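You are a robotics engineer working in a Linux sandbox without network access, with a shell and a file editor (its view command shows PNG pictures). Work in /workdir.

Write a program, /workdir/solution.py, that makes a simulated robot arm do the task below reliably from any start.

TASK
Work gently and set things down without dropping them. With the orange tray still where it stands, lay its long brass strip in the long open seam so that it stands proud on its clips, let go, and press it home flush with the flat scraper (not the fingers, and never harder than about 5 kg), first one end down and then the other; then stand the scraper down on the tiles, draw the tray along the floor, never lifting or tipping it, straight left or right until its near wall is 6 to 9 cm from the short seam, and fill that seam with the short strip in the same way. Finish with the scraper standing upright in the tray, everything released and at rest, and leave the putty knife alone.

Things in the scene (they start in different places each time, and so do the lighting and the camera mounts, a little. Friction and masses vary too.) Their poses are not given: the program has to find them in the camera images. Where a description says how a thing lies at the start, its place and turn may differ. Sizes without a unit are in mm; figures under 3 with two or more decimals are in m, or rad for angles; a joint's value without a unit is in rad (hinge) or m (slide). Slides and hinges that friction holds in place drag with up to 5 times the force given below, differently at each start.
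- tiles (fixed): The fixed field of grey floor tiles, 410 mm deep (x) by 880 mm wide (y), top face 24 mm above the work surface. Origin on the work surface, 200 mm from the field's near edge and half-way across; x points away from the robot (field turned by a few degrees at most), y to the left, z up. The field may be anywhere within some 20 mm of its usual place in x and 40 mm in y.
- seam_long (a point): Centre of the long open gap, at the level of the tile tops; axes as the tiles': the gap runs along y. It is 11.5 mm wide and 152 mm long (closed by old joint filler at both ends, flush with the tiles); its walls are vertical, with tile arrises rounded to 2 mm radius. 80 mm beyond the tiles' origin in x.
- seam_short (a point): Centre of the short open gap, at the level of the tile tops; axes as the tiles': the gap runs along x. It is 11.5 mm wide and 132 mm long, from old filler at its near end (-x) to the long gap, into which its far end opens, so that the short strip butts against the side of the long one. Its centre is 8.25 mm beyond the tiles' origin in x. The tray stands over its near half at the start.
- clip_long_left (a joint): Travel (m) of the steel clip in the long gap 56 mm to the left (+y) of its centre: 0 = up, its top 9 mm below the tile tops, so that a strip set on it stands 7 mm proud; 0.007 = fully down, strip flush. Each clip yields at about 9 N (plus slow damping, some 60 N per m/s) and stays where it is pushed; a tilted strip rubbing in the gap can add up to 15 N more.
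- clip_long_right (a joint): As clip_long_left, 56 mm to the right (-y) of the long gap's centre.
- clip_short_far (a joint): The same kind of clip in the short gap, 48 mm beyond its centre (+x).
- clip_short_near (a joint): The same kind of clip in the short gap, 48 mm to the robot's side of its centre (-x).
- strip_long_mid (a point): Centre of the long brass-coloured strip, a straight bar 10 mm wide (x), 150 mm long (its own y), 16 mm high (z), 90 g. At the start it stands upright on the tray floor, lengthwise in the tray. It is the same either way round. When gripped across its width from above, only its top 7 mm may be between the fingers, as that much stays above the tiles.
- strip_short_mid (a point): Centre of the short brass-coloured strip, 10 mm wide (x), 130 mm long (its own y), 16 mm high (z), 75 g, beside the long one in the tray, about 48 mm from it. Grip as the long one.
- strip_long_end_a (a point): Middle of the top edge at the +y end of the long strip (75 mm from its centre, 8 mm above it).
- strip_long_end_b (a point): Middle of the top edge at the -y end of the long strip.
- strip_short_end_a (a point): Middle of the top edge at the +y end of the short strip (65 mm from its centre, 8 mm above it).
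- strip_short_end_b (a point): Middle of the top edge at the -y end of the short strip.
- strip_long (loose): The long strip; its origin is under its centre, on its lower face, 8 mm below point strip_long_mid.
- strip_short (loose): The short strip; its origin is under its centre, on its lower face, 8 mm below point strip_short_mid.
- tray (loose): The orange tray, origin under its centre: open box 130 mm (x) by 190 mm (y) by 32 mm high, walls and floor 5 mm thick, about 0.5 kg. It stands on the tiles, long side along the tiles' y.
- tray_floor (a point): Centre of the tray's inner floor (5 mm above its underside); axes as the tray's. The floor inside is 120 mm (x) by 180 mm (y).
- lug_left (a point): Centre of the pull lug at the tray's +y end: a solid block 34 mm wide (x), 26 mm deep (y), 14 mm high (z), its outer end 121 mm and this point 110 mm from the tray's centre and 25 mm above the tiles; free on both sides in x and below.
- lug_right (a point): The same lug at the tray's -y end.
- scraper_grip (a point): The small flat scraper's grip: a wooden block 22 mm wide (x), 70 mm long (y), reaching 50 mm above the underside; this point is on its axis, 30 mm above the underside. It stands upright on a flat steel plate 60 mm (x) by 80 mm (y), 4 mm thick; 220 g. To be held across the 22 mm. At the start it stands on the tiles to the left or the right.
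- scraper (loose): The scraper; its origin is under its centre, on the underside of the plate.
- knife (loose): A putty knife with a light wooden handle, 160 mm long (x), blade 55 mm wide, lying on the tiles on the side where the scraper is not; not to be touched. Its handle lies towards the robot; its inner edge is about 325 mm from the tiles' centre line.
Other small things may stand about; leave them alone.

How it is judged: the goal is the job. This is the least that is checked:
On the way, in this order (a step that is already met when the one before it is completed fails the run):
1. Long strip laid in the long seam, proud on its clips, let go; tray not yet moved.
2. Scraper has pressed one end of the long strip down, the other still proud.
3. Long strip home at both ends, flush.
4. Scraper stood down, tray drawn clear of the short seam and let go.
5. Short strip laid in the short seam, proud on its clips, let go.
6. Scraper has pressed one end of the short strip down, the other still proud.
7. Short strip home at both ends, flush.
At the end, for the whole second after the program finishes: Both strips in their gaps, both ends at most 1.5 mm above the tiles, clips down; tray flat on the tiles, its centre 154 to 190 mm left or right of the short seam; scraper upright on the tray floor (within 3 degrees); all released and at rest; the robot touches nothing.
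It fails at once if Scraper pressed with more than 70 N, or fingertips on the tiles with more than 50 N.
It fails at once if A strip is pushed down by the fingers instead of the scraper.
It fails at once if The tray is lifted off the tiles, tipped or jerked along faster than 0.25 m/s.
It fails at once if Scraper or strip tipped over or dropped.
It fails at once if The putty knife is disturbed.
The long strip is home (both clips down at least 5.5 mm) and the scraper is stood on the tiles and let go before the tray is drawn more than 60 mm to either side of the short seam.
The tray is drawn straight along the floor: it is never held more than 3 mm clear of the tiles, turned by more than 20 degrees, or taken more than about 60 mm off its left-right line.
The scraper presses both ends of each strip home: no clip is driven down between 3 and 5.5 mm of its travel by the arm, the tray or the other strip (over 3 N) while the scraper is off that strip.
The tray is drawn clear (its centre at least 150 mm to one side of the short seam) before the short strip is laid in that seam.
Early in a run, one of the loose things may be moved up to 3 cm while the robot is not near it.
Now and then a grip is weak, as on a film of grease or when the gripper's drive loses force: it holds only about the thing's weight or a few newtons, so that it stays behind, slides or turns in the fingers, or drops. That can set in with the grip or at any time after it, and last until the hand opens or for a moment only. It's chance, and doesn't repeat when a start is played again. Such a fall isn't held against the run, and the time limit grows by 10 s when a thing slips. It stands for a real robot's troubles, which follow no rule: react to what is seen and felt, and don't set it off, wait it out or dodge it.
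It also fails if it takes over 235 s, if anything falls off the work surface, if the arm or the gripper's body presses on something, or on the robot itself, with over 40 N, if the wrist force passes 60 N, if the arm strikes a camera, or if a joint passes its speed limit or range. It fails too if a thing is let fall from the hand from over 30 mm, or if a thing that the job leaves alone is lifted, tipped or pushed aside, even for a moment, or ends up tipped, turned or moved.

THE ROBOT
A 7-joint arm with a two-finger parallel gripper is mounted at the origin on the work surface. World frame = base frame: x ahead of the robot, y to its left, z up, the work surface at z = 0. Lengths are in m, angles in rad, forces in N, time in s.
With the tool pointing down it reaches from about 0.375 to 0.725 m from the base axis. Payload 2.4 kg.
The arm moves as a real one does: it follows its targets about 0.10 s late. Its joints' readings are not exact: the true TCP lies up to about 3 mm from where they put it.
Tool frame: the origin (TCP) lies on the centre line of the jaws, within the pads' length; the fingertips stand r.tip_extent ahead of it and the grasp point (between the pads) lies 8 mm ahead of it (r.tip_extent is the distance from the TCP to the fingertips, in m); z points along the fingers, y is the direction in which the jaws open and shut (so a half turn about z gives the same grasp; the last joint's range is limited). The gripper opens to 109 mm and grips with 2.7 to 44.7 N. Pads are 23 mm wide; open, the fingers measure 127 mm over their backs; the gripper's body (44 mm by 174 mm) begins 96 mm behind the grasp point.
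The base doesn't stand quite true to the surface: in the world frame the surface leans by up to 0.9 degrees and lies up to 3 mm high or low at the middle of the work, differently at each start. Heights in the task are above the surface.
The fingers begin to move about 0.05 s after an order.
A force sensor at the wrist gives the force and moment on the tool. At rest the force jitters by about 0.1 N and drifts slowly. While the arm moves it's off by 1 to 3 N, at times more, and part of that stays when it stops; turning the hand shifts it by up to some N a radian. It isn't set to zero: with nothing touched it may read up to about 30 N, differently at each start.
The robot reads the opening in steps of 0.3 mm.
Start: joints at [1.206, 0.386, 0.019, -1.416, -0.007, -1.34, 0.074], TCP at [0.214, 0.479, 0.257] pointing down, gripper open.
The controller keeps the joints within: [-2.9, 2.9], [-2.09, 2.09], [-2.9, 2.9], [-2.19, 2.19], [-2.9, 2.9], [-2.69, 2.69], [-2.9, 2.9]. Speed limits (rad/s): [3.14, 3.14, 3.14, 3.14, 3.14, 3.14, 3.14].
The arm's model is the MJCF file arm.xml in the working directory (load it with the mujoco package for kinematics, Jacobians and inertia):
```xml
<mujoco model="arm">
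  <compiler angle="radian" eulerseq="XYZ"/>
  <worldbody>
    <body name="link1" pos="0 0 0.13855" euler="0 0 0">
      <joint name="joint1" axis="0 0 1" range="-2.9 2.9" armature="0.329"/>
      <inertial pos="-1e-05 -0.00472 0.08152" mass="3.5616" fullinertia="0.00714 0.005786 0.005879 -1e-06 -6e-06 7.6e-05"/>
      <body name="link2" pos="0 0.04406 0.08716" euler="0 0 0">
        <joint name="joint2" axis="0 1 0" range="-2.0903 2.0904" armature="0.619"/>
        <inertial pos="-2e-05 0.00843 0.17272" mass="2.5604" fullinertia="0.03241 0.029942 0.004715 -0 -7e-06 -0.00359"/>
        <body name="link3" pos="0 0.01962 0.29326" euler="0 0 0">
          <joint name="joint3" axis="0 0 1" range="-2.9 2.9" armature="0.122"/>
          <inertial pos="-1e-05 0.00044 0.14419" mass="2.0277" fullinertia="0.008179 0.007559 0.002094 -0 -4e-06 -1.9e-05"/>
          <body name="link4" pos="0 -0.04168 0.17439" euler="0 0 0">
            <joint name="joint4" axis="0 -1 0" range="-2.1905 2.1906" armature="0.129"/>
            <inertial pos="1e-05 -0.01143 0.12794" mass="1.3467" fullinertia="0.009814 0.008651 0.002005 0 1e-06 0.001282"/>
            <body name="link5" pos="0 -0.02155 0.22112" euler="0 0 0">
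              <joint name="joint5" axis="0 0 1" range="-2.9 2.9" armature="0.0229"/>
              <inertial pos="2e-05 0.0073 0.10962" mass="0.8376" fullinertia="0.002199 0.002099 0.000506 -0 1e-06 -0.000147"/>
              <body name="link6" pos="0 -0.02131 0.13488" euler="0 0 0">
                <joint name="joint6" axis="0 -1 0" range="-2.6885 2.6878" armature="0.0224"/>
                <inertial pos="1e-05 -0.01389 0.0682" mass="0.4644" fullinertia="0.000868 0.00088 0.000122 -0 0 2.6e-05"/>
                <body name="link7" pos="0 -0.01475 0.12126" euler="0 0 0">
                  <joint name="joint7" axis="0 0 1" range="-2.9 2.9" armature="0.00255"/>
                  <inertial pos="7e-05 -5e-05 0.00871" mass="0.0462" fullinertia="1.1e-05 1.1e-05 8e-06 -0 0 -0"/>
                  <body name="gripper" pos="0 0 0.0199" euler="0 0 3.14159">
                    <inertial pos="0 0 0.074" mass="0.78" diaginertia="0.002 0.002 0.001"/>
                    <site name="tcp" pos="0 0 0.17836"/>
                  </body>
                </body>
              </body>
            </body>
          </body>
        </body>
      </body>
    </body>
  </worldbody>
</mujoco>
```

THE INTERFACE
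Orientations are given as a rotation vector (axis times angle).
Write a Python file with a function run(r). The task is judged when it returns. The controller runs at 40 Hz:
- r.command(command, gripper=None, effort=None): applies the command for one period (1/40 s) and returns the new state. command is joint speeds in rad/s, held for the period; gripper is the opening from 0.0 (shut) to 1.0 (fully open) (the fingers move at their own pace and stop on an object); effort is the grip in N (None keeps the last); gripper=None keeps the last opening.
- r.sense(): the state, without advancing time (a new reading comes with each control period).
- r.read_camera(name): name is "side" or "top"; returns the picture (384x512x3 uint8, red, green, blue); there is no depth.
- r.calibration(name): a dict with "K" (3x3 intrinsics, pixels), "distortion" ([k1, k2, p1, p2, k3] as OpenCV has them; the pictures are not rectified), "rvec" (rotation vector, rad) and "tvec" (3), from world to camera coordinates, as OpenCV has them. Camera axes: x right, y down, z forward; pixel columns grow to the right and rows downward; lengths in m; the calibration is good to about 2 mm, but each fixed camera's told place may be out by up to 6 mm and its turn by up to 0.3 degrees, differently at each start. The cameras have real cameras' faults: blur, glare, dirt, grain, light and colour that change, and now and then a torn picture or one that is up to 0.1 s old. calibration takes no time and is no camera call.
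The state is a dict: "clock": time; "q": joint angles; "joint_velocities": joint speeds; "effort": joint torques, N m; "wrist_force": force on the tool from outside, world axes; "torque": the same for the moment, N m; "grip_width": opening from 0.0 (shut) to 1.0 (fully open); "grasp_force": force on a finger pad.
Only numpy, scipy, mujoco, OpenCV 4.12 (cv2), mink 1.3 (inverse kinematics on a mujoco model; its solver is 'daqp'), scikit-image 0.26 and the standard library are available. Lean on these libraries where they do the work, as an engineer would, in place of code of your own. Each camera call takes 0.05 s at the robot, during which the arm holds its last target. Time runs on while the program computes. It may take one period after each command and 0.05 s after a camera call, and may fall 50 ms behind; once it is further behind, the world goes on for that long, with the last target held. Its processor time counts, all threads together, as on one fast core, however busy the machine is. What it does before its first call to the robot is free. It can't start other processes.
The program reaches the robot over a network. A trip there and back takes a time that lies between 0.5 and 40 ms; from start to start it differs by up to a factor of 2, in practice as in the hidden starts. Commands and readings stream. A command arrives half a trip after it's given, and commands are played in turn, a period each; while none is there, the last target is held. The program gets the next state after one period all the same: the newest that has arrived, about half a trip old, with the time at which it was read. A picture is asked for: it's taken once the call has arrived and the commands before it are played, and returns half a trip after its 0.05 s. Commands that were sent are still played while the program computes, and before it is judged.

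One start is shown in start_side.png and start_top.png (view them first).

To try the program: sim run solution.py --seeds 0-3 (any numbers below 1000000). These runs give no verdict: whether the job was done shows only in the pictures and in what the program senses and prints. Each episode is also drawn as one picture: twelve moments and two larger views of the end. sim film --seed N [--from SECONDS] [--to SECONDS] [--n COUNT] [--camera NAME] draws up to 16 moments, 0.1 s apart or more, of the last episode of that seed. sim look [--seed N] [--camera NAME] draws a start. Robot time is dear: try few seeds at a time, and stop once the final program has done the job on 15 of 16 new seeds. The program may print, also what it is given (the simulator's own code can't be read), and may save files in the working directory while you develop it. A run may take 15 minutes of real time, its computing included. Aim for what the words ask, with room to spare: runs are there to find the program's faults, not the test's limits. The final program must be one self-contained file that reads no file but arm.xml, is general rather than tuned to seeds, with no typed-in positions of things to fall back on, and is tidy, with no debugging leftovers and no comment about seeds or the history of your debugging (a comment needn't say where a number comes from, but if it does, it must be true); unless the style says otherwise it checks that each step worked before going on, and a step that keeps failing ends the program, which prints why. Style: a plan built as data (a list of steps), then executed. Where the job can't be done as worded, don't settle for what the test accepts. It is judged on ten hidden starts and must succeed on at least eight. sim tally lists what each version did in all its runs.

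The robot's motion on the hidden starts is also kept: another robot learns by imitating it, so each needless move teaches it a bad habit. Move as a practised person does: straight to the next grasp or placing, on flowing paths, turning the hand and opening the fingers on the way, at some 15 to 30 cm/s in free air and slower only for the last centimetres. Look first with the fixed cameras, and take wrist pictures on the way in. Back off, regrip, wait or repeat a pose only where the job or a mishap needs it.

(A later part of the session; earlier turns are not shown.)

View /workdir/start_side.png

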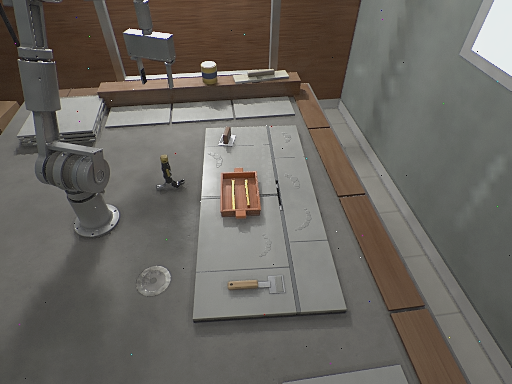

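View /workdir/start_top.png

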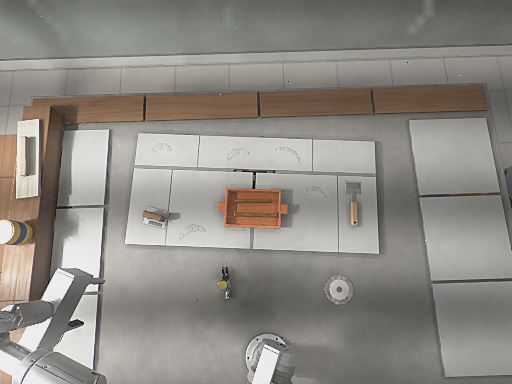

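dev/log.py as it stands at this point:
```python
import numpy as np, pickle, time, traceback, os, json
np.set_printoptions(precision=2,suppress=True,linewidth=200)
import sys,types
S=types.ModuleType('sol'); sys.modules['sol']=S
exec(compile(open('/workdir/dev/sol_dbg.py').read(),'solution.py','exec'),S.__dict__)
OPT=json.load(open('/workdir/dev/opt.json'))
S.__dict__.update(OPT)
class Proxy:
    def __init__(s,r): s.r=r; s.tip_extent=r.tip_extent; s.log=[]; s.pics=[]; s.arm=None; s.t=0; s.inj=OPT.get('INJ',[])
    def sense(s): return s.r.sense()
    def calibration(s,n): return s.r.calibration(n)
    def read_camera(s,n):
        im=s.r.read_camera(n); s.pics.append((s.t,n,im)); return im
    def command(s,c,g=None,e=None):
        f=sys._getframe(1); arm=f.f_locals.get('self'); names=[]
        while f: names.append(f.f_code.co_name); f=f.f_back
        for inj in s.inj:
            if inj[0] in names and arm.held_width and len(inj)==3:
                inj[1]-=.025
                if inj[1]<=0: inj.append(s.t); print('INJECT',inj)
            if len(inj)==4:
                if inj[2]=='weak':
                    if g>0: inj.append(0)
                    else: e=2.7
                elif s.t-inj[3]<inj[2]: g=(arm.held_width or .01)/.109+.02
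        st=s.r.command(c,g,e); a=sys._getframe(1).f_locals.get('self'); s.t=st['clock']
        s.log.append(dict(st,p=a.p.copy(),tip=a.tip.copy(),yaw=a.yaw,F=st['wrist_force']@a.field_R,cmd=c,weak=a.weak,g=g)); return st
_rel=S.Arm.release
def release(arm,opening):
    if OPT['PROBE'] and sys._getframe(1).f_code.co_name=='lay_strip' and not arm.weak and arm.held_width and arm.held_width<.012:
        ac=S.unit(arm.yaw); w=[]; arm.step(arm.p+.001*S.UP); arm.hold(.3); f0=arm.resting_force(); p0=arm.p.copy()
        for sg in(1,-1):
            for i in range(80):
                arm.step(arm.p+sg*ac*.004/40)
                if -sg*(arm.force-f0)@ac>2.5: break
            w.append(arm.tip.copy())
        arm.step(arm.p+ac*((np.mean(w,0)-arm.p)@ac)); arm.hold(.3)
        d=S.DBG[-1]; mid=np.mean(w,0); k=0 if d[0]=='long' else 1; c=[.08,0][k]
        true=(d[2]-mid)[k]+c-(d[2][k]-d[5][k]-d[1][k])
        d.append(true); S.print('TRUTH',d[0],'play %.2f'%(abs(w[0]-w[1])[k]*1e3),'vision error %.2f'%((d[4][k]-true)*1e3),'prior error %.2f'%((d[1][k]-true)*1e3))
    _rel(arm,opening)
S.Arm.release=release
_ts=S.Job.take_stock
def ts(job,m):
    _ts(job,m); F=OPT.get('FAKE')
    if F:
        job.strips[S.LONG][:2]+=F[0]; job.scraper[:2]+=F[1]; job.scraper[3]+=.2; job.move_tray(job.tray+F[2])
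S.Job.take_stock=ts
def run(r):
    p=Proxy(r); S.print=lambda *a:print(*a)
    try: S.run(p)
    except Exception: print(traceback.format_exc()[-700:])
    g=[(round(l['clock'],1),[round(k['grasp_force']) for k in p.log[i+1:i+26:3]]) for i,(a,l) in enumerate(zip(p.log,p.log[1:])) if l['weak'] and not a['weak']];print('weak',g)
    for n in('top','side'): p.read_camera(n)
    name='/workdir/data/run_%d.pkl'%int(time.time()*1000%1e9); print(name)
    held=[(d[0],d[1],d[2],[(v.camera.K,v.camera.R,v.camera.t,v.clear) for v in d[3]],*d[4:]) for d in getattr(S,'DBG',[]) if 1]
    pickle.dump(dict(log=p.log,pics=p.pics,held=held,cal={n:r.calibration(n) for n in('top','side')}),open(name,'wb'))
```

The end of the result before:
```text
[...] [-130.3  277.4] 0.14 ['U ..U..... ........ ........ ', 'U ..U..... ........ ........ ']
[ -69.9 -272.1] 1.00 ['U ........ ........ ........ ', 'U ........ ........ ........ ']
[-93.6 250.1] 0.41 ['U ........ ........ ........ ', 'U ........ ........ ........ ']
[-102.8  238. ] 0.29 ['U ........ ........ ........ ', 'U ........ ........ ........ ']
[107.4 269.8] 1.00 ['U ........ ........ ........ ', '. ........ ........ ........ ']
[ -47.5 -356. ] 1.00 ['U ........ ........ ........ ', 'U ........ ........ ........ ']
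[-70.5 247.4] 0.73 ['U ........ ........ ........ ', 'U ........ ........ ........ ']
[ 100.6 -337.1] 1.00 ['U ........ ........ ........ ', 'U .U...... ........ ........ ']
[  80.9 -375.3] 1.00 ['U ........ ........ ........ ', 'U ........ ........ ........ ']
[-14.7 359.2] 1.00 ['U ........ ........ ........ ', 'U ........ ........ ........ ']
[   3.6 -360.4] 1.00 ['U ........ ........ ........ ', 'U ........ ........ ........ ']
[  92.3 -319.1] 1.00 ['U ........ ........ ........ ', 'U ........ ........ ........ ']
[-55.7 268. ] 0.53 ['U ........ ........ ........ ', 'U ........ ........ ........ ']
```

```bash
cd /workdir/dev; python - <<'E'
s=open('log.py').read()
s=s.replace("job.strips[S.LONG][:2]+=F[0]; job.scraper[:2]+=F[1]; job.scraper[3]+=.2; job.move_tray(job.tray+F[2])",
"""c=job.scraper[:3]+.03*S.UP
        for v in job.first_views:
            sh=v.camera.project(c+np.r_[F[1],0])-v.camera.project(c); v.maps={k:S.cv2.warpAffine(x.astype(np.float32),np.c_[np.eye(2),sh],x.shape[::-1]) for k,x in v.maps.items()}
        job.strips[S.LONG][:2]+=F[0]; job.scraper[:2]+=F[1]; job.move_tray(job.tray+F[2])""")
open('log.py','w').write(s)
E
cd ..; sim run dev/log.py --seeds 304 | cut -c1-200; echo '{"PROBE":false,"FAKE":[[0,0],[0.02,0.015],[0,0,0]]}' > dev/opt.json; sim run dev/log.py --seeds 304 | cut -c1-200;  echo '{"PROBE":false}' > dev/opt.json
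```

```text
seed 304: ran (49.77 s, 0.41 s of it while the program computed)
  peaks (forces smoothed over 0.04 s; joint_speed as a share of its limit): {'wrist_N': 29.35, 'joint_speed': 0.59}
  printed:
    tray [-1.27 -1.13  8.99]
    again 1 [ 0.25 -0.73  0.   -3.46]
      6.2 s  take the long strip: ok
    held [ 2.02 -1.33  0.  ] 0.09233349238633981
    seated [0.14 1.56 0.2 ] [-0.36  1.35  2.15]
     11.5 s  lay the long strip: on its clips, borne with 2.2 N
    unmoved [  0.3    0.36   0.   -23.96] 0.05880937196373427 0.060274055671342926
     15.1 s  take the scraper for the long strip: ok
     18.4 s  press one end of the long strip: from 7.1 to 0.8 mm proud, with 26 N
     20.9 s  press the other end of the long strip: from 6.9 to -0.1 mm proud, with 20 N
     22.6 s  stand the scraper on the tiles: ok
    tray [-1.25  1.9   7.41]
    again 1 [-0.   -2.2   0.   -0.83]
    drawn [ 0.38  0.18 -2.47] 0.17217752669077183
     27.8 s  draw the tray aside: its near wall is 7.7 cm from the short seam
     30.0 s  take the short strip: ok
    held [-2.07  0.84  0.  ] 0.14681131250913593
    seated [ 0.79  1.04 -0.08] [-0.32  0.15  3.43]
     36.5 s  lay the short strip: on its clips, borne with 3.4 N
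     39.2 s  take the scraper for the short strip: ok
     42.3 s  press one end of the short strip: from 7.0 to 1.0 mm proud, with 25 N
     44.8 s  press the other end of the short strip: from 6.9 to -0.1 mm proud, with 29 N
     47.1 s  stand the scraper in the tray: ok
     48.3 s  withdraw: ok
    The job is done.
    weak []
    /workdir/data/run_223203227.pkl
seed 304 drawn, picture: /workdir/pics/film_100_304.png
1 run
seed 304: ran (51.53 s, 0.47 s of it while the program computed)
  peaks (forces smoothed over 0.04 s; joint_speed as a share of its limit): {'wrist_N': 29.19, 'joint_speed': 0.64}
  printed:
    tray [-1.31 -1.1   8.86]
    again 1 [ 0.08 -0.74  0.   -2.26]
      6.2 s  take the long strip: ok
    held [ 2.11 -0.95  0.  ] 0.09466943832859141
    seated [0.14 1.56 0.2 ] [-0.55  1.29  2.25]
     11.4 s  lay the long strip: on its clips, borne with 2.3 N
    unmoved [-19.95   3.56   0.   -55.53] 0.049461415939176086 0.06187228799396258
    unmoved [-19.97   3.5    0.   -49.22] 0.04998538923164673 0.06187228799396258
     16.9 s  take the scraper for the long strip: ok
     20.2 s  press one end of the long strip: from 7.1 to 0.8 mm proud, with 25 N
     22.8 s  press the other end of the long strip: from 6.9 to -0.1 mm proud, with 22 N
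     24.4 s  stand the scraper on the tiles: ok
    tray [-0.49  1.47 -2.19]
    again 1 [  0.82  -0.28   0.   -11.34]
    drawn [ 0.09  1.43 -9.26] 0.17342842221939284
     29.6 s  draw the tray aside: its near wall is 7.8 cm from the short seam
     31.9 s  take the short strip: ok
    held [-0.25  1.13  0.  ] 0.1442250785083952
    seated [-0.8   0.74 -0.08] [-0.27  0.78  4.21]
     38.3 s  lay the short strip: on its clips, borne with 4.2 N
     41.0 s  take the scraper for the short strip: ok
     44.1 s  press one end of the short strip: from 7.0 to 1.0 mm proud, with 25 N
     46.5 s  press the other end of the short strip: from 6.9 to -0.1 mm proud, with 29 N
     48.9 s  stand the scraper in the tray: ok
     50.1 s  withdraw: ok
    The job is done.
    weak []
    /workdir/data/run_223250266.pkl
seed 304 drawn, picture: /workdir/pics/film_101_304.png
1 run
```

```bash
cd /workdir; awk 'length>120' solution.py; grep -n -i -E 'seed|debug|DBG|print\(' solution.py; python -m pyflakes solution.py 2>&1 | head; md5sum solution.py; sim run solution.py --seeds 400-407 | grep -v -E ': ok$|printed' | cut -c1-170
```

```text
671:            print("The grip feels weak; taking a fresh one.")
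1141:            print("The grip went weak in pressing; taking a fresh one.")
1362:                    print(f"{job.arm.state['clock']:5.1f} s  {step.name}: {result or 'ok'}")
1365:            print(f"{job.arm.state['clock']:5.1f} s  could not {step.name}: {mishap}")
1377:        print("The job is done.")
1379:        print(f"Stopped: {why}.")
e556e52641d03a55612a75656ea97de7  solution.py
seed 400: ran (53.03 s, 0.36 s of it while the program computed)
  peaks (forces smoothed over 0.04 s; joint_speed as a share of its limit): {'wrist_N': 25.19, 'joint_speed': 0.6}
     11.7 s  lay the long strip: on its clips, borne with 2.0 N
     19.0 s  press one end of the long strip: from 7.2 to 0.8 mm proud, with 25 N
     21.5 s  press the other end of the long strip: from 6.9 to 0.0 mm proud, with 21 N
     28.6 s  draw the tray aside: its near wall is 7.7 cm from the short seam
     37.3 s  lay the short strip: on its clips, borne with 2.7 N
     40.1 s  could not press one end of the short strip: the grip went weak
     41.4 s  could not press one end of the short strip: the grip went weak
     45.8 s  press one end of the short strip: from 7.1 to 1.1 mm proud, with 25 N
     48.2 s  press the other end of the short strip: from 7.0 to 0.1 mm proud, with 26 N
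    The job is done.
seed 401: ran (53.53 s, 0.31 s of it while the program computed)
  peaks (forces smoothed over 0.04 s; joint_speed as a share of its limit): {'wrist_N': 27.54, 'joint_speed': 0.6}
      6.1 s  could not lay the long strip: the grip went weak
      8.1 s  could not lay the long strip: the grip went weak
     15.0 s  lay the long strip: on its clips, borne with 2.5 N
     22.4 s  press one end of the long strip: from 7.1 to 0.8 mm proud, with 26 N
     25.0 s  press the other end of the long strip: from 7.0 to -0.1 mm proud, with 21 N
     32.0 s  draw the tray aside: its near wall is 7.6 cm from the short seam
     40.6 s  lay the short strip: on its clips, borne with 3.8 N
     46.3 s  press one end of the short strip: from 7.0 to 1.1 mm proud, with 23 N
     48.7 s  press the other end of the short strip: from 6.9 to -0.1 mm proud, with 27 N
    The job is done.
seed 402: ran (49.16 s, 0.34 s of it while the program computed)
  peaks (forces smoothed over 0.04 s; joint_speed as a share of its limit): {'wrist_N': 25.8, 'joint_speed': 0.45}
     11.6 s  lay the long strip: on its clips, borne with 2.0 N
     17.9 s  press one end of the long strip: from 7.1 to 0.8 mm proud, with 28 N
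     20.5 s  press the other end of the long strip: from 7.0 to -0.1 mm proud, with 21 N
     27.3 s  draw the tray aside: its near wall is 7.8 cm from the short seam
     36.2 s  lay the short strip: on its clips, borne with 2.8 N
     41.9 s  press one end of the short strip: from 7.0 to 0.9 mm proud, with 26 N
     44.4 s  press the other end of the short strip: from 7.1 to -0.0 mm proud, with 28 N
    The job is done.
seed 403: ran (56.0 s, 0.35 s of it while the program computed)
  peaks (forces smoothed over 0.04 s; joint_speed as a share of its limit): {'wrist_N': 26.53, 'joint_speed': 0.59}
     11.4 s  lay the long strip: on its clips, borne with 2.9 N
     18.1 s  press one end of the long strip: from 7.0 to 0.5 mm proud, with 29 N
     20.7 s  press the other end of the long strip: from 6.9 to -0.1 mm proud, with 20 N
     27.6 s  draw the tray aside: its near wall is 7.6 cm from the short seam
     30.4 s  could not lay the short strip: the grip went weak
     39.1 s  lay the short strip: on its clips, borne with 3.3 N
     43.2 s  could not press one end of the short strip: the grip went weak
     48.7 s  press one end of the short strip: from 7.1 to 1.1 mm proud, with 25 N
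     51.2 s  press the other end of the short strip: from 7.0 to 0.1 mm proud, with 27 N
    The job is done.
seed 404: ran (54.31 s, 0.34 s of it while the program computed)
  peaks (forces smoothed over 0.04 s; joint_speed as a share of its limit): {'wrist_N': 24.42, 'joint_speed': 0.62}
     11.8 s  lay the long strip: on its clips, borne with 2.8 N
     18.4 s  press one end of the long strip: from 7.1 to 0.9 mm proud, with 25 N
     18.9 s  could not press the other end of the long strip: the grip went weak
     25.3 s  press the other end of the long strip: from 7.0 to -0.0 mm proud, with 20 N
     32.5 s  draw the tray aside: its near wall is 7.7 cm from the short seam
     41.1 s  lay the short strip: on its clips, borne with 3.5 N
     47.0 s  press one end of the short strip: from 7.0 to 1.0 mm proud, with 25 N
     49.4 s  press the other end of the short strip: from 6.9 to -0.1 mm proud, with 25 N
    The job is done.
seed 405: ran (49.01 s, 0.3 s of it while the program computed)
  peaks (forces smoothed over 0.04 s; joint_speed as a share of its limit): {'wrist_N': 29.13, 'joint_speed': 0.57}
     11.5 s  lay the long strip: on its clips, borne with 2.7 N
     18.0 s  press one end of the long strip: from 7.1 to 0.5 mm proud, with 29 N
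     20.6 s  press the other end of the long strip: from 7.0 to -0.1 mm proud, with 23 N
     27.5 s  draw the tray aside: its near wall is 7.7 cm from the short seam
     36.0 s  lay the short strip: on its clips, borne with 3.3 N
     41.8 s  press one end of the short strip: from 7.0 to 1.0 mm proud, with 27 N
     44.2 s  press the other end of the short strip: from 6.9 to -0.1 mm proud, with 30 N
    The job is done.
seed 406: ran (50.31 s, 0.33 s of it while the program computed)
  peaks (forces smoothed over 0.04 s; joint_speed as a share of its limit): {'wrist_N': 23.14, 'joint_speed': 0.6}
     11.8 s  lay the long strip: on its clips, borne with 2.7 N
     18.7 s  press one end of the long strip: from 7.0 to 0.6 mm proud, with 24 N
     21.3 s  press the other end of the long strip: from 6.9 to -0.1 mm proud, with 19 N
     28.1 s  draw the tray aside: its near wall is 7.7 cm from the short seam
     37.2 s  lay the short strip: on its clips, borne with 2.8 N
     43.1 s  press one end of the short strip: from 7.1 to 1.1 mm proud, with 25 N
     45.5 s  press the other end of the short strip: from 7.0 to 0.2 mm proud, with 25 N
    The job is done.
seed 407: ran (53.98 s, 0.33 s of it while the program computed)
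  peaks (forces smoothed over 0.04 s; joint_speed as a share of its limit): {'wrist_N': 23.46, 'joint_speed': 0.55}
      6.5 s  could not lay the long strip: the grip went weak
     13.6 s  lay the long strip: on its clips, borne with 2.0 N
     20.8 s  press one end of the long strip: from 7.0 to 0.6 mm proud, with 26 N
     23.4 s  press the other end of the long strip: from 6.9 to -0.1 mm proud, with 19 N
     30.3 s  draw the tray aside: its near wall is 7.7 cm from the short seam
     39.3 s  lay the short strip: on its clips, borne with 3.9 N
     42.2 s  could not press one end of the short strip: the grip went weak
     46.7 s  press one end of the short strip: from 7.0 to 1.1 mm proud, with 23 N
     49.1 s  press the other end of the short strip: from 6.9 to 0.0 mm proud, with 23 N
    The job is done.
seed 400 drawn, picture: /workdir/pics/film_109_400.png
seed 401 drawn, picture: /workdir/pics/film_109_401.png
seed 402 drawn, picture: /workdir/pics/film_109_402.png
seed 403 drawn, picture: /workdir/pics/film_109_403.png
seed 404 drawn, picture: /workdir/pics/film_109_404.png
seed 405 drawn, picture: /workdir/pics/film_109_405.png
seed 406 drawn, picture: /workdir/pics/film_109_406.png
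seed 407 drawn, picture: /workdir/pics/film_109_407.png
8 run
```

```bash
cd /workdir; sim run solution.py --seeds 408-415 | grep -v -E ': ok$|printed' | cut -c1-170
```

View /workdir/pics/film_109_404.png

```text
seed 408: ran (50.18 s, 0.29 s of it while the program computed)
  peaks (forces smoothed over 0.04 s; joint_speed as a share of its limit): {'wrist_N': 30.38, 'joint_speed': 0.64}
     11.8 s  lay the long strip: on its clips, borne with 2.7 N
     19.0 s  press one end of the long strip: from 7.1 to 0.8 mm proud, with 25 N
     21.5 s  press the other end of the long strip: from 6.9 to -0.1 mm proud, with 22 N
     28.4 s  draw the tray aside: its near wall is 7.8 cm from the short seam
     37.1 s  lay the short strip: on its clips, borne with 3.5 N
     42.9 s  press one end of the short strip: from 7.0 to 1.0 mm proud, with 27 N
     45.4 s  press the other end of the short strip: from 6.9 to 0.0 mm proud, with 31 N
    The job is done.
seed 409: ran (50.0 s, 0.32 s of it while the program computed)
  peaks (forces smoothed over 0.04 s; joint_speed as a share of its limit): {'wrist_N': 30.17, 'joint_speed': 0.66}
     11.5 s  lay the long strip: on its clips, borne with 2.3 N
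     18.7 s  press one end of the long strip: from 7.2 to 0.9 mm proud, with 27 N
     21.3 s  press the other end of the long strip: from 7.0 to -0.0 mm proud, with 21 N
     28.5 s  draw the tray aside: its near wall is 7.8 cm from the short seam
     37.0 s  lay the short strip: on its clips, borne with 2.8 N
     42.8 s  press one end of the short strip: from 7.0 to 1.0 mm proud, with 26 N
     45.2 s  press the other end of the short strip: from 7.0 to -0.0 mm proud, with 30 N
    The job is done.
seed 410: ran (49.59 s, 0.29 s of it while the program computed)
  peaks (forces smoothed over 0.04 s; joint_speed as a share of its limit): {'wrist_N': 26.39, 'joint_speed': 0.61}
     11.6 s  lay the long strip: on its clips, borne with 2.5 N
     18.1 s  press one end of the long strip: from 7.0 to 0.7 mm proud, with 28 N
     20.7 s  press the other end of the long strip: from 6.9 to -0.2 mm proud, with 20 N
     27.8 s  draw the tray aside: its near wall is 7.7 cm from the short seam
     36.6 s  lay the short strip: on its clips, borne with 2.7 N
     42.4 s  press one end of the short strip: from 7.1 to 1.1 mm proud, with 25 N
     44.8 s  press the other end of the short strip: from 7.0 to 0.2 mm proud, with 25 N
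    The job is done.
seed 411: ran (50.84 s, 0.33 s of it while the program computed)
  peaks (forces smoothed over 0.04 s; joint_speed as a share of its limit): {'wrist_N': 29.58, 'joint_speed': 0.64}
     12.6 s  lay the long strip: on its clips, borne with 2.2 N
     19.6 s  press one end of the long strip: from 7.1 to 0.6 mm proud, with 26 N
     22.1 s  press the other end of the long strip: from 7.0 to -0.0 mm proud, with 23 N
     29.1 s  draw the tray aside: its near wall is 7.7 cm from the short seam
     37.8 s  lay the short strip: on its clips, borne with 3.5 N
     43.6 s  press one end of the short strip: from 7.0 to 0.9 mm proud, with 27 N
     46.0 s  press the other end of the short strip: from 6.9 to -0.1 mm proud, with 30 N
    The job is done.
seed 412: ran (49.3 s, 0.32 s of it while the program computed)
  peaks (forces smoothed over 0.04 s; joint_speed as a share of its limit): {'wrist_N': 26.07, 'joint_speed': 0.6}
     11.4 s  lay the long strip: on its clips, borne with 2.0 N
     18.0 s  press one end of the long strip: from 7.0 to 0.6 mm proud, with 26 N
     20.6 s  press the other end of the long strip: from 7.0 to -0.1 mm proud, with 20 N
     27.7 s  draw the tray aside: its near wall is 7.6 cm from the short seam
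     36.2 s  lay the short strip: on its clips, borne with 4.1 N
     42.0 s  press one end of the short strip: from 7.1 to 1.1 mm proud, with 24 N
     44.5 s  press the other end of the short strip: from 6.9 to 0.0 mm proud, with 27 N
    The job is done.
seed 413: ran (51.73 s, 0.31 s of it while the program computed)
  peaks (forces smoothed over 0.04 s; joint_speed as a share of its limit): {'wrist_N': 27.39, 'joint_speed': 0.62}
     11.3 s  lay the long strip: on its clips, borne with 2.4 N
     17.9 s  press one end of the long strip: from 7.0 to 0.5 mm proud, with 29 N
     20.5 s  press the other end of the long strip: from 7.0 to -0.1 mm proud, with 20 N
     27.6 s  draw the tray aside: its near wall is 7.6 cm from the short seam
     36.1 s  lay the short strip: on its clips, borne with 3.4 N
     39.2 s  could not press one end of the short strip: the grip went weak
     44.5 s  press one end of the short strip: from 7.1 to 1.1 mm proud, with 26 N
     46.9 s  press the other end of the short strip: from 6.9 to -0.0 mm proud, with 28 N
    The job is done.
seed 414: ran (50.55 s, 0.34 s of it while the program computed)
  peaks (forces smoothed over 0.04 s; joint_speed as a share of its limit): {'wrist_N': 23.36, 'joint_speed': 0.55}
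     11.6 s  lay the long strip: on its clips, borne with 2.6 N
     18.7 s  press one end of the long strip: from 7.0 to 0.7 mm proud, with 25 N
     21.3 s  press the other end of the long strip: from 7.1 to -0.1 mm proud, with 19 N
     28.4 s  draw the tray aside: its near wall is 7.6 cm from the short seam
     37.4 s  lay the short strip: on its clips, borne with 3.4 N
     43.2 s  press one end of the short strip: from 7.0 to 1.0 mm proud, with 22 N
     45.7 s  press the other end of the short strip: from 6.9 to -0.1 mm proud, with 23 N
    The job is done.
seed 415: ran (56.98 s, 0.36 s of it while the program computed)
  peaks (forces smoothed over 0.04 s; joint_speed as a share of its limit): {'wrist_N': 31.53, 'joint_speed': 0.67}
     10.9 s  lay the long strip: on its clips, borne with 2.9 N
     17.9 s  press one end of the long strip: from 7.1 to 0.6 mm proud, with 28 N
     20.4 s  press the other end of the long strip: from 6.9 to -0.1 mm proud, with 22 N
     25.9 s  could not draw the tray aside: the tray has not come far enough
     33.2 s  draw the tray aside: its near wall is 7.7 cm from the short seam
     35.7 s  could not lay the short strip: the grip went weak
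     44.0 s  lay the short strip: on its clips, borne with 3.5 N
     49.8 s  press one end of the short strip: from 7.1 to 1.0 mm proud, with 27 N
     52.1 s  press the other end of the short strip: from 6.9 to 0.0 mm proud, with 32 N
    The job is done.
seed 408 drawn, picture: /workdir/pics/film_117_408.png
seed 409 drawn, picture: /workdir/pics/film_117_409.png
seed 410 drawn, picture: /workdir/pics/film_117_410.png
seed 411 drawn, picture: /workdir/pics/film_117_411.png
seed 412 drawn, picture: /workdir/pics/film_117_412.png
seed 413 drawn, picture: /workdir/pics/film_117_413.png
seed 414 drawn, picture: /workdir/pics/film_117_414.png
seed 415 drawn, picture: /workdir/pics/film_117_415.png
8 run
```

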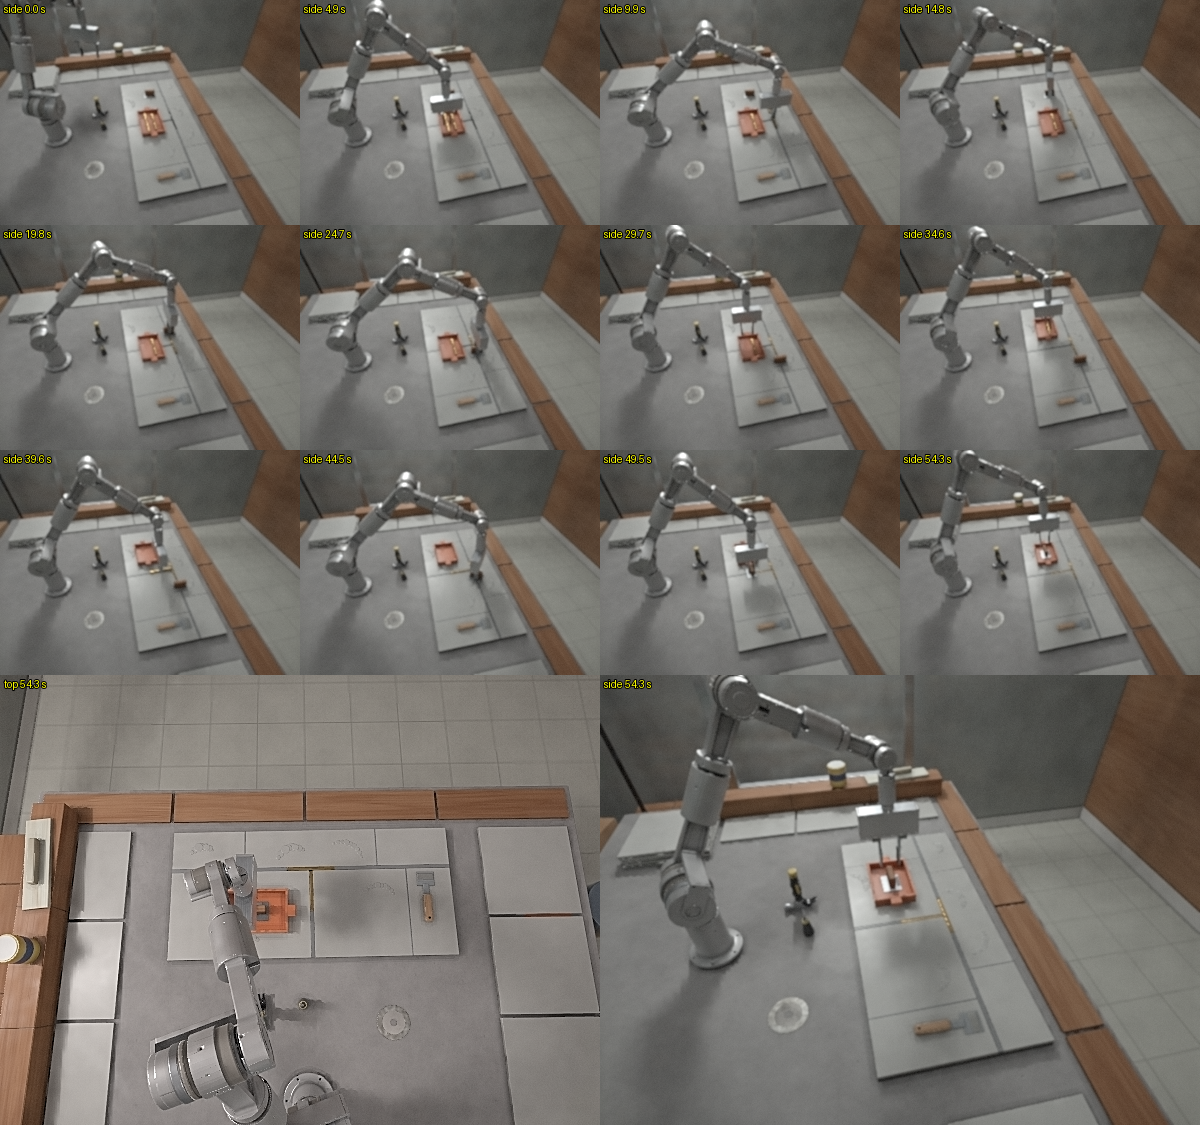

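```bash
cd /workdir; python - <<'E'
import cv2,glob,numpy as np
T=[]
for s in range(400,416):
    f=sorted(glob.glob(f'pics/film_*_{s}.png'))[-1]; im=cv2.imread(f)
    a=np.hstack([im[790:1000,140:480],im[800:1100,820:1080][:210+60:1][:210]]); cv2.putText(a,str(s),(4,18),0,.6,(0,255,255),2); T.append(a)
T+= [T[0]*0]*2
cv2.imwrite('pics/ends.png',np.vstack([np.hstack(T[i:i+3]) for i in range(0,18,3)]))
E
sim tally | tail -30 | cut -c1-260; md5sum solution.py
```

View /workdir/pics/ends.png

```text
versions 1-2: 43 runs
version 3, dev/log.py: 1 runs, on seeds 0; peak wrist force 12 N, highest fall 2 mm, largest shift of a thing to be left alone 2 mm
version 4, dev/log.py: 1 runs, on seeds 0; peak wrist force 30 N, highest fall 1 mm, largest shift of a thing to be left alone 2 mm
version 5, dev/log.py: 4 runs, on seeds 1-4; peak wrist force 39 N, highest fall 0 mm, largest shift of a thing to be left alone 2 mm
version 6, dev/log.py: 4 runs, on seeds 5-8; peak wrist force 32 N, highest fall 0 mm, largest shift of a thing to be left alone 2 mm
version 7, dev/log.py: 8 runs, on seeds 7,9-11; peak wrist force 30 N, highest fall 0 mm, largest shift of a thing to be left alone 2 mm
version 8, dev/log.py: 8 runs, on seeds 12-19; peak wrist force 31 N, highest fall 0 mm, largest shift of a thing to be left alone 2 mm
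version 9, dev/log.py: 3 runs, on seeds 20-22; peak wrist force 24 N, highest fall 19 mm, largest shift of a thing to be left alone 2 mm
version 10, dev/log.py: 3 runs, on seeds 22-23,214; peak wrist force 32 N, highest fall 24 mm, largest shift of a thing to be left alone 2 mm
version 11, solution.py: 16 runs, on seeds 200-215; peak wrist force 29 N, highest fall 1 mm, largest shift of a thing to be left alone 2 mm
version 12, solution.py: 8 runs, on seeds 300-307; peak wrist force 44 N, highest fall 0 mm, largest shift of a thing to be left alone 2 mm
version 13, dev/log.py: 2 runs, on seeds 304; peak wrist force 29 N, highest fall 0 mm, largest shift of a thing to be left alone 2 mm
version 14, solution.py as it stands: 16 runs, on seeds 400-415; peak wrist force 32 N, highest fall 0 mm, largest shift of a thing to be left alone 2 mm
e556e52641d03a55612a75656ea97de7  solution.py
```

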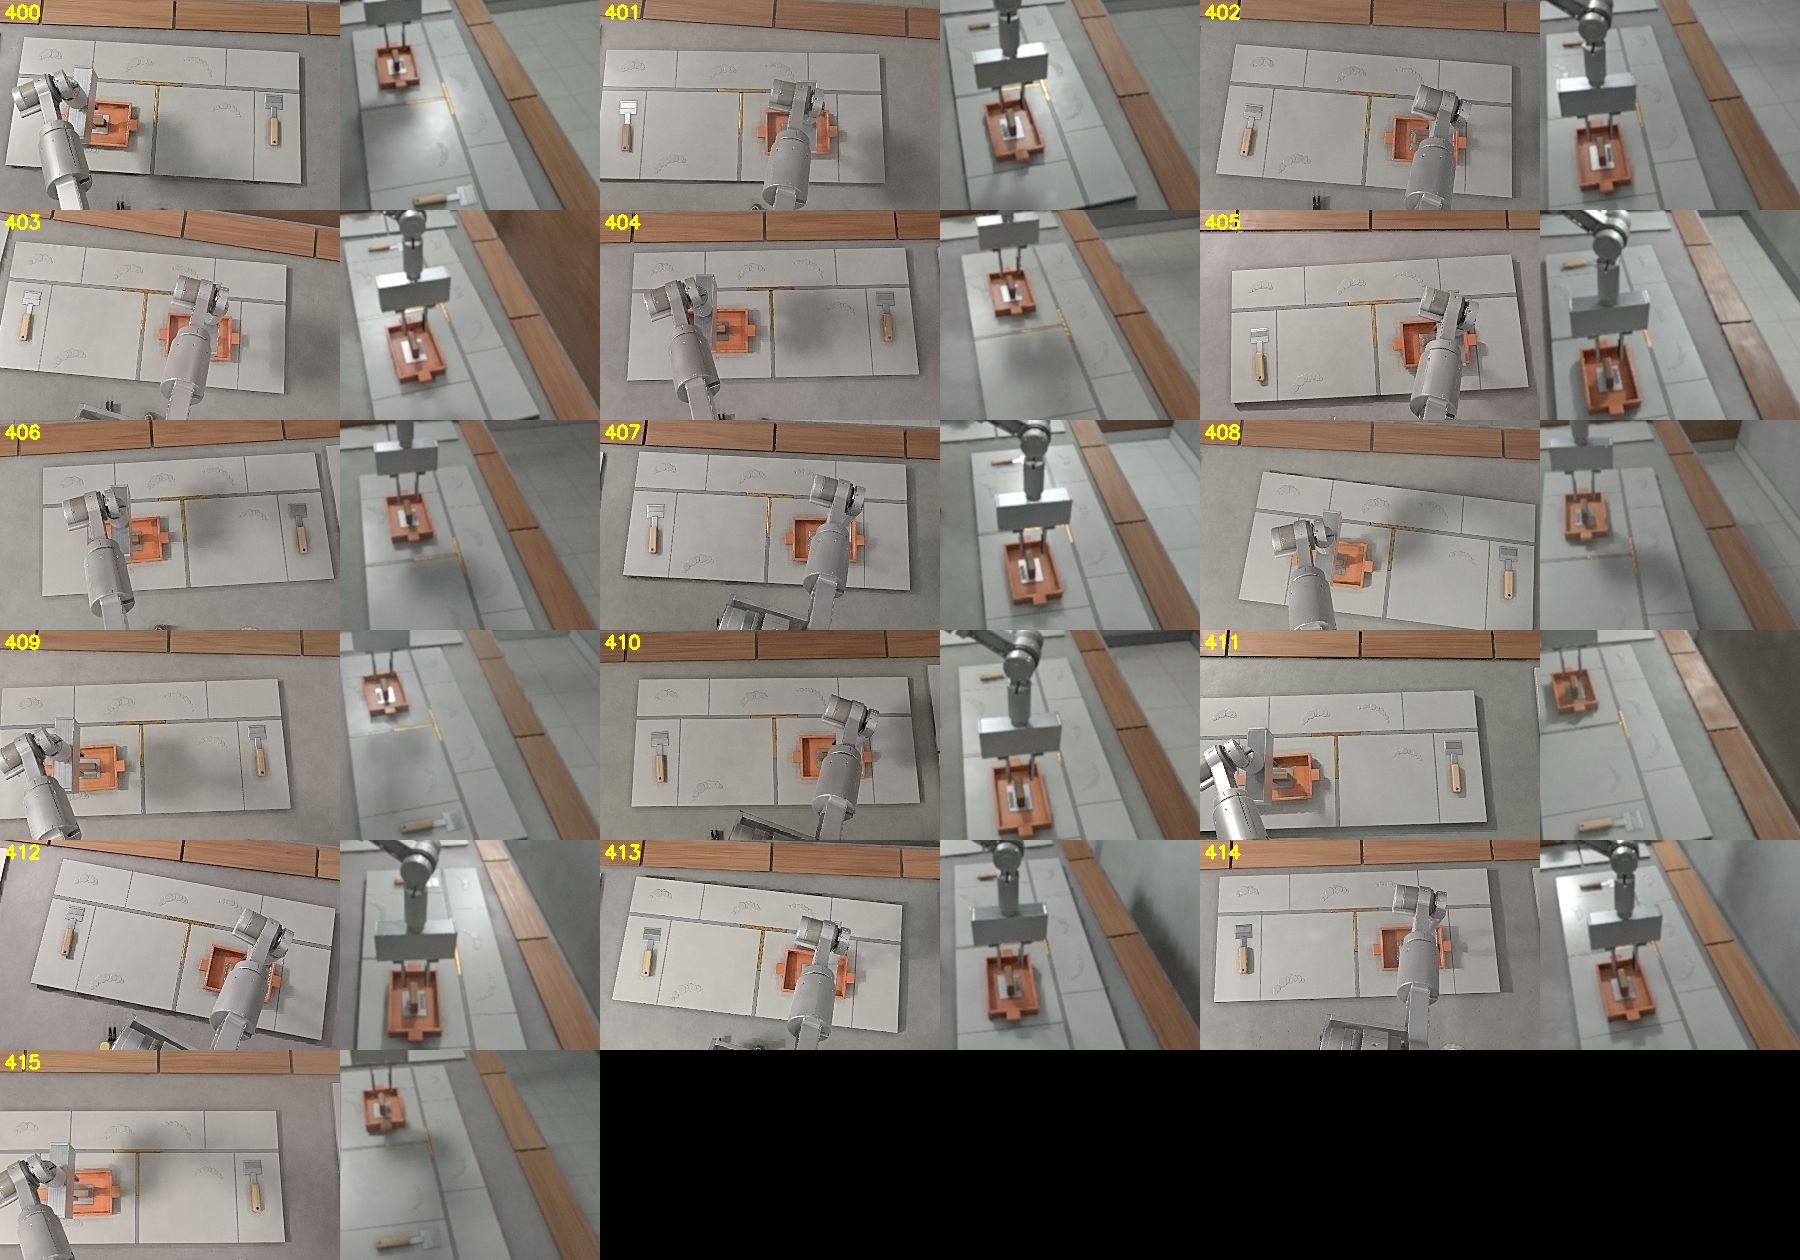

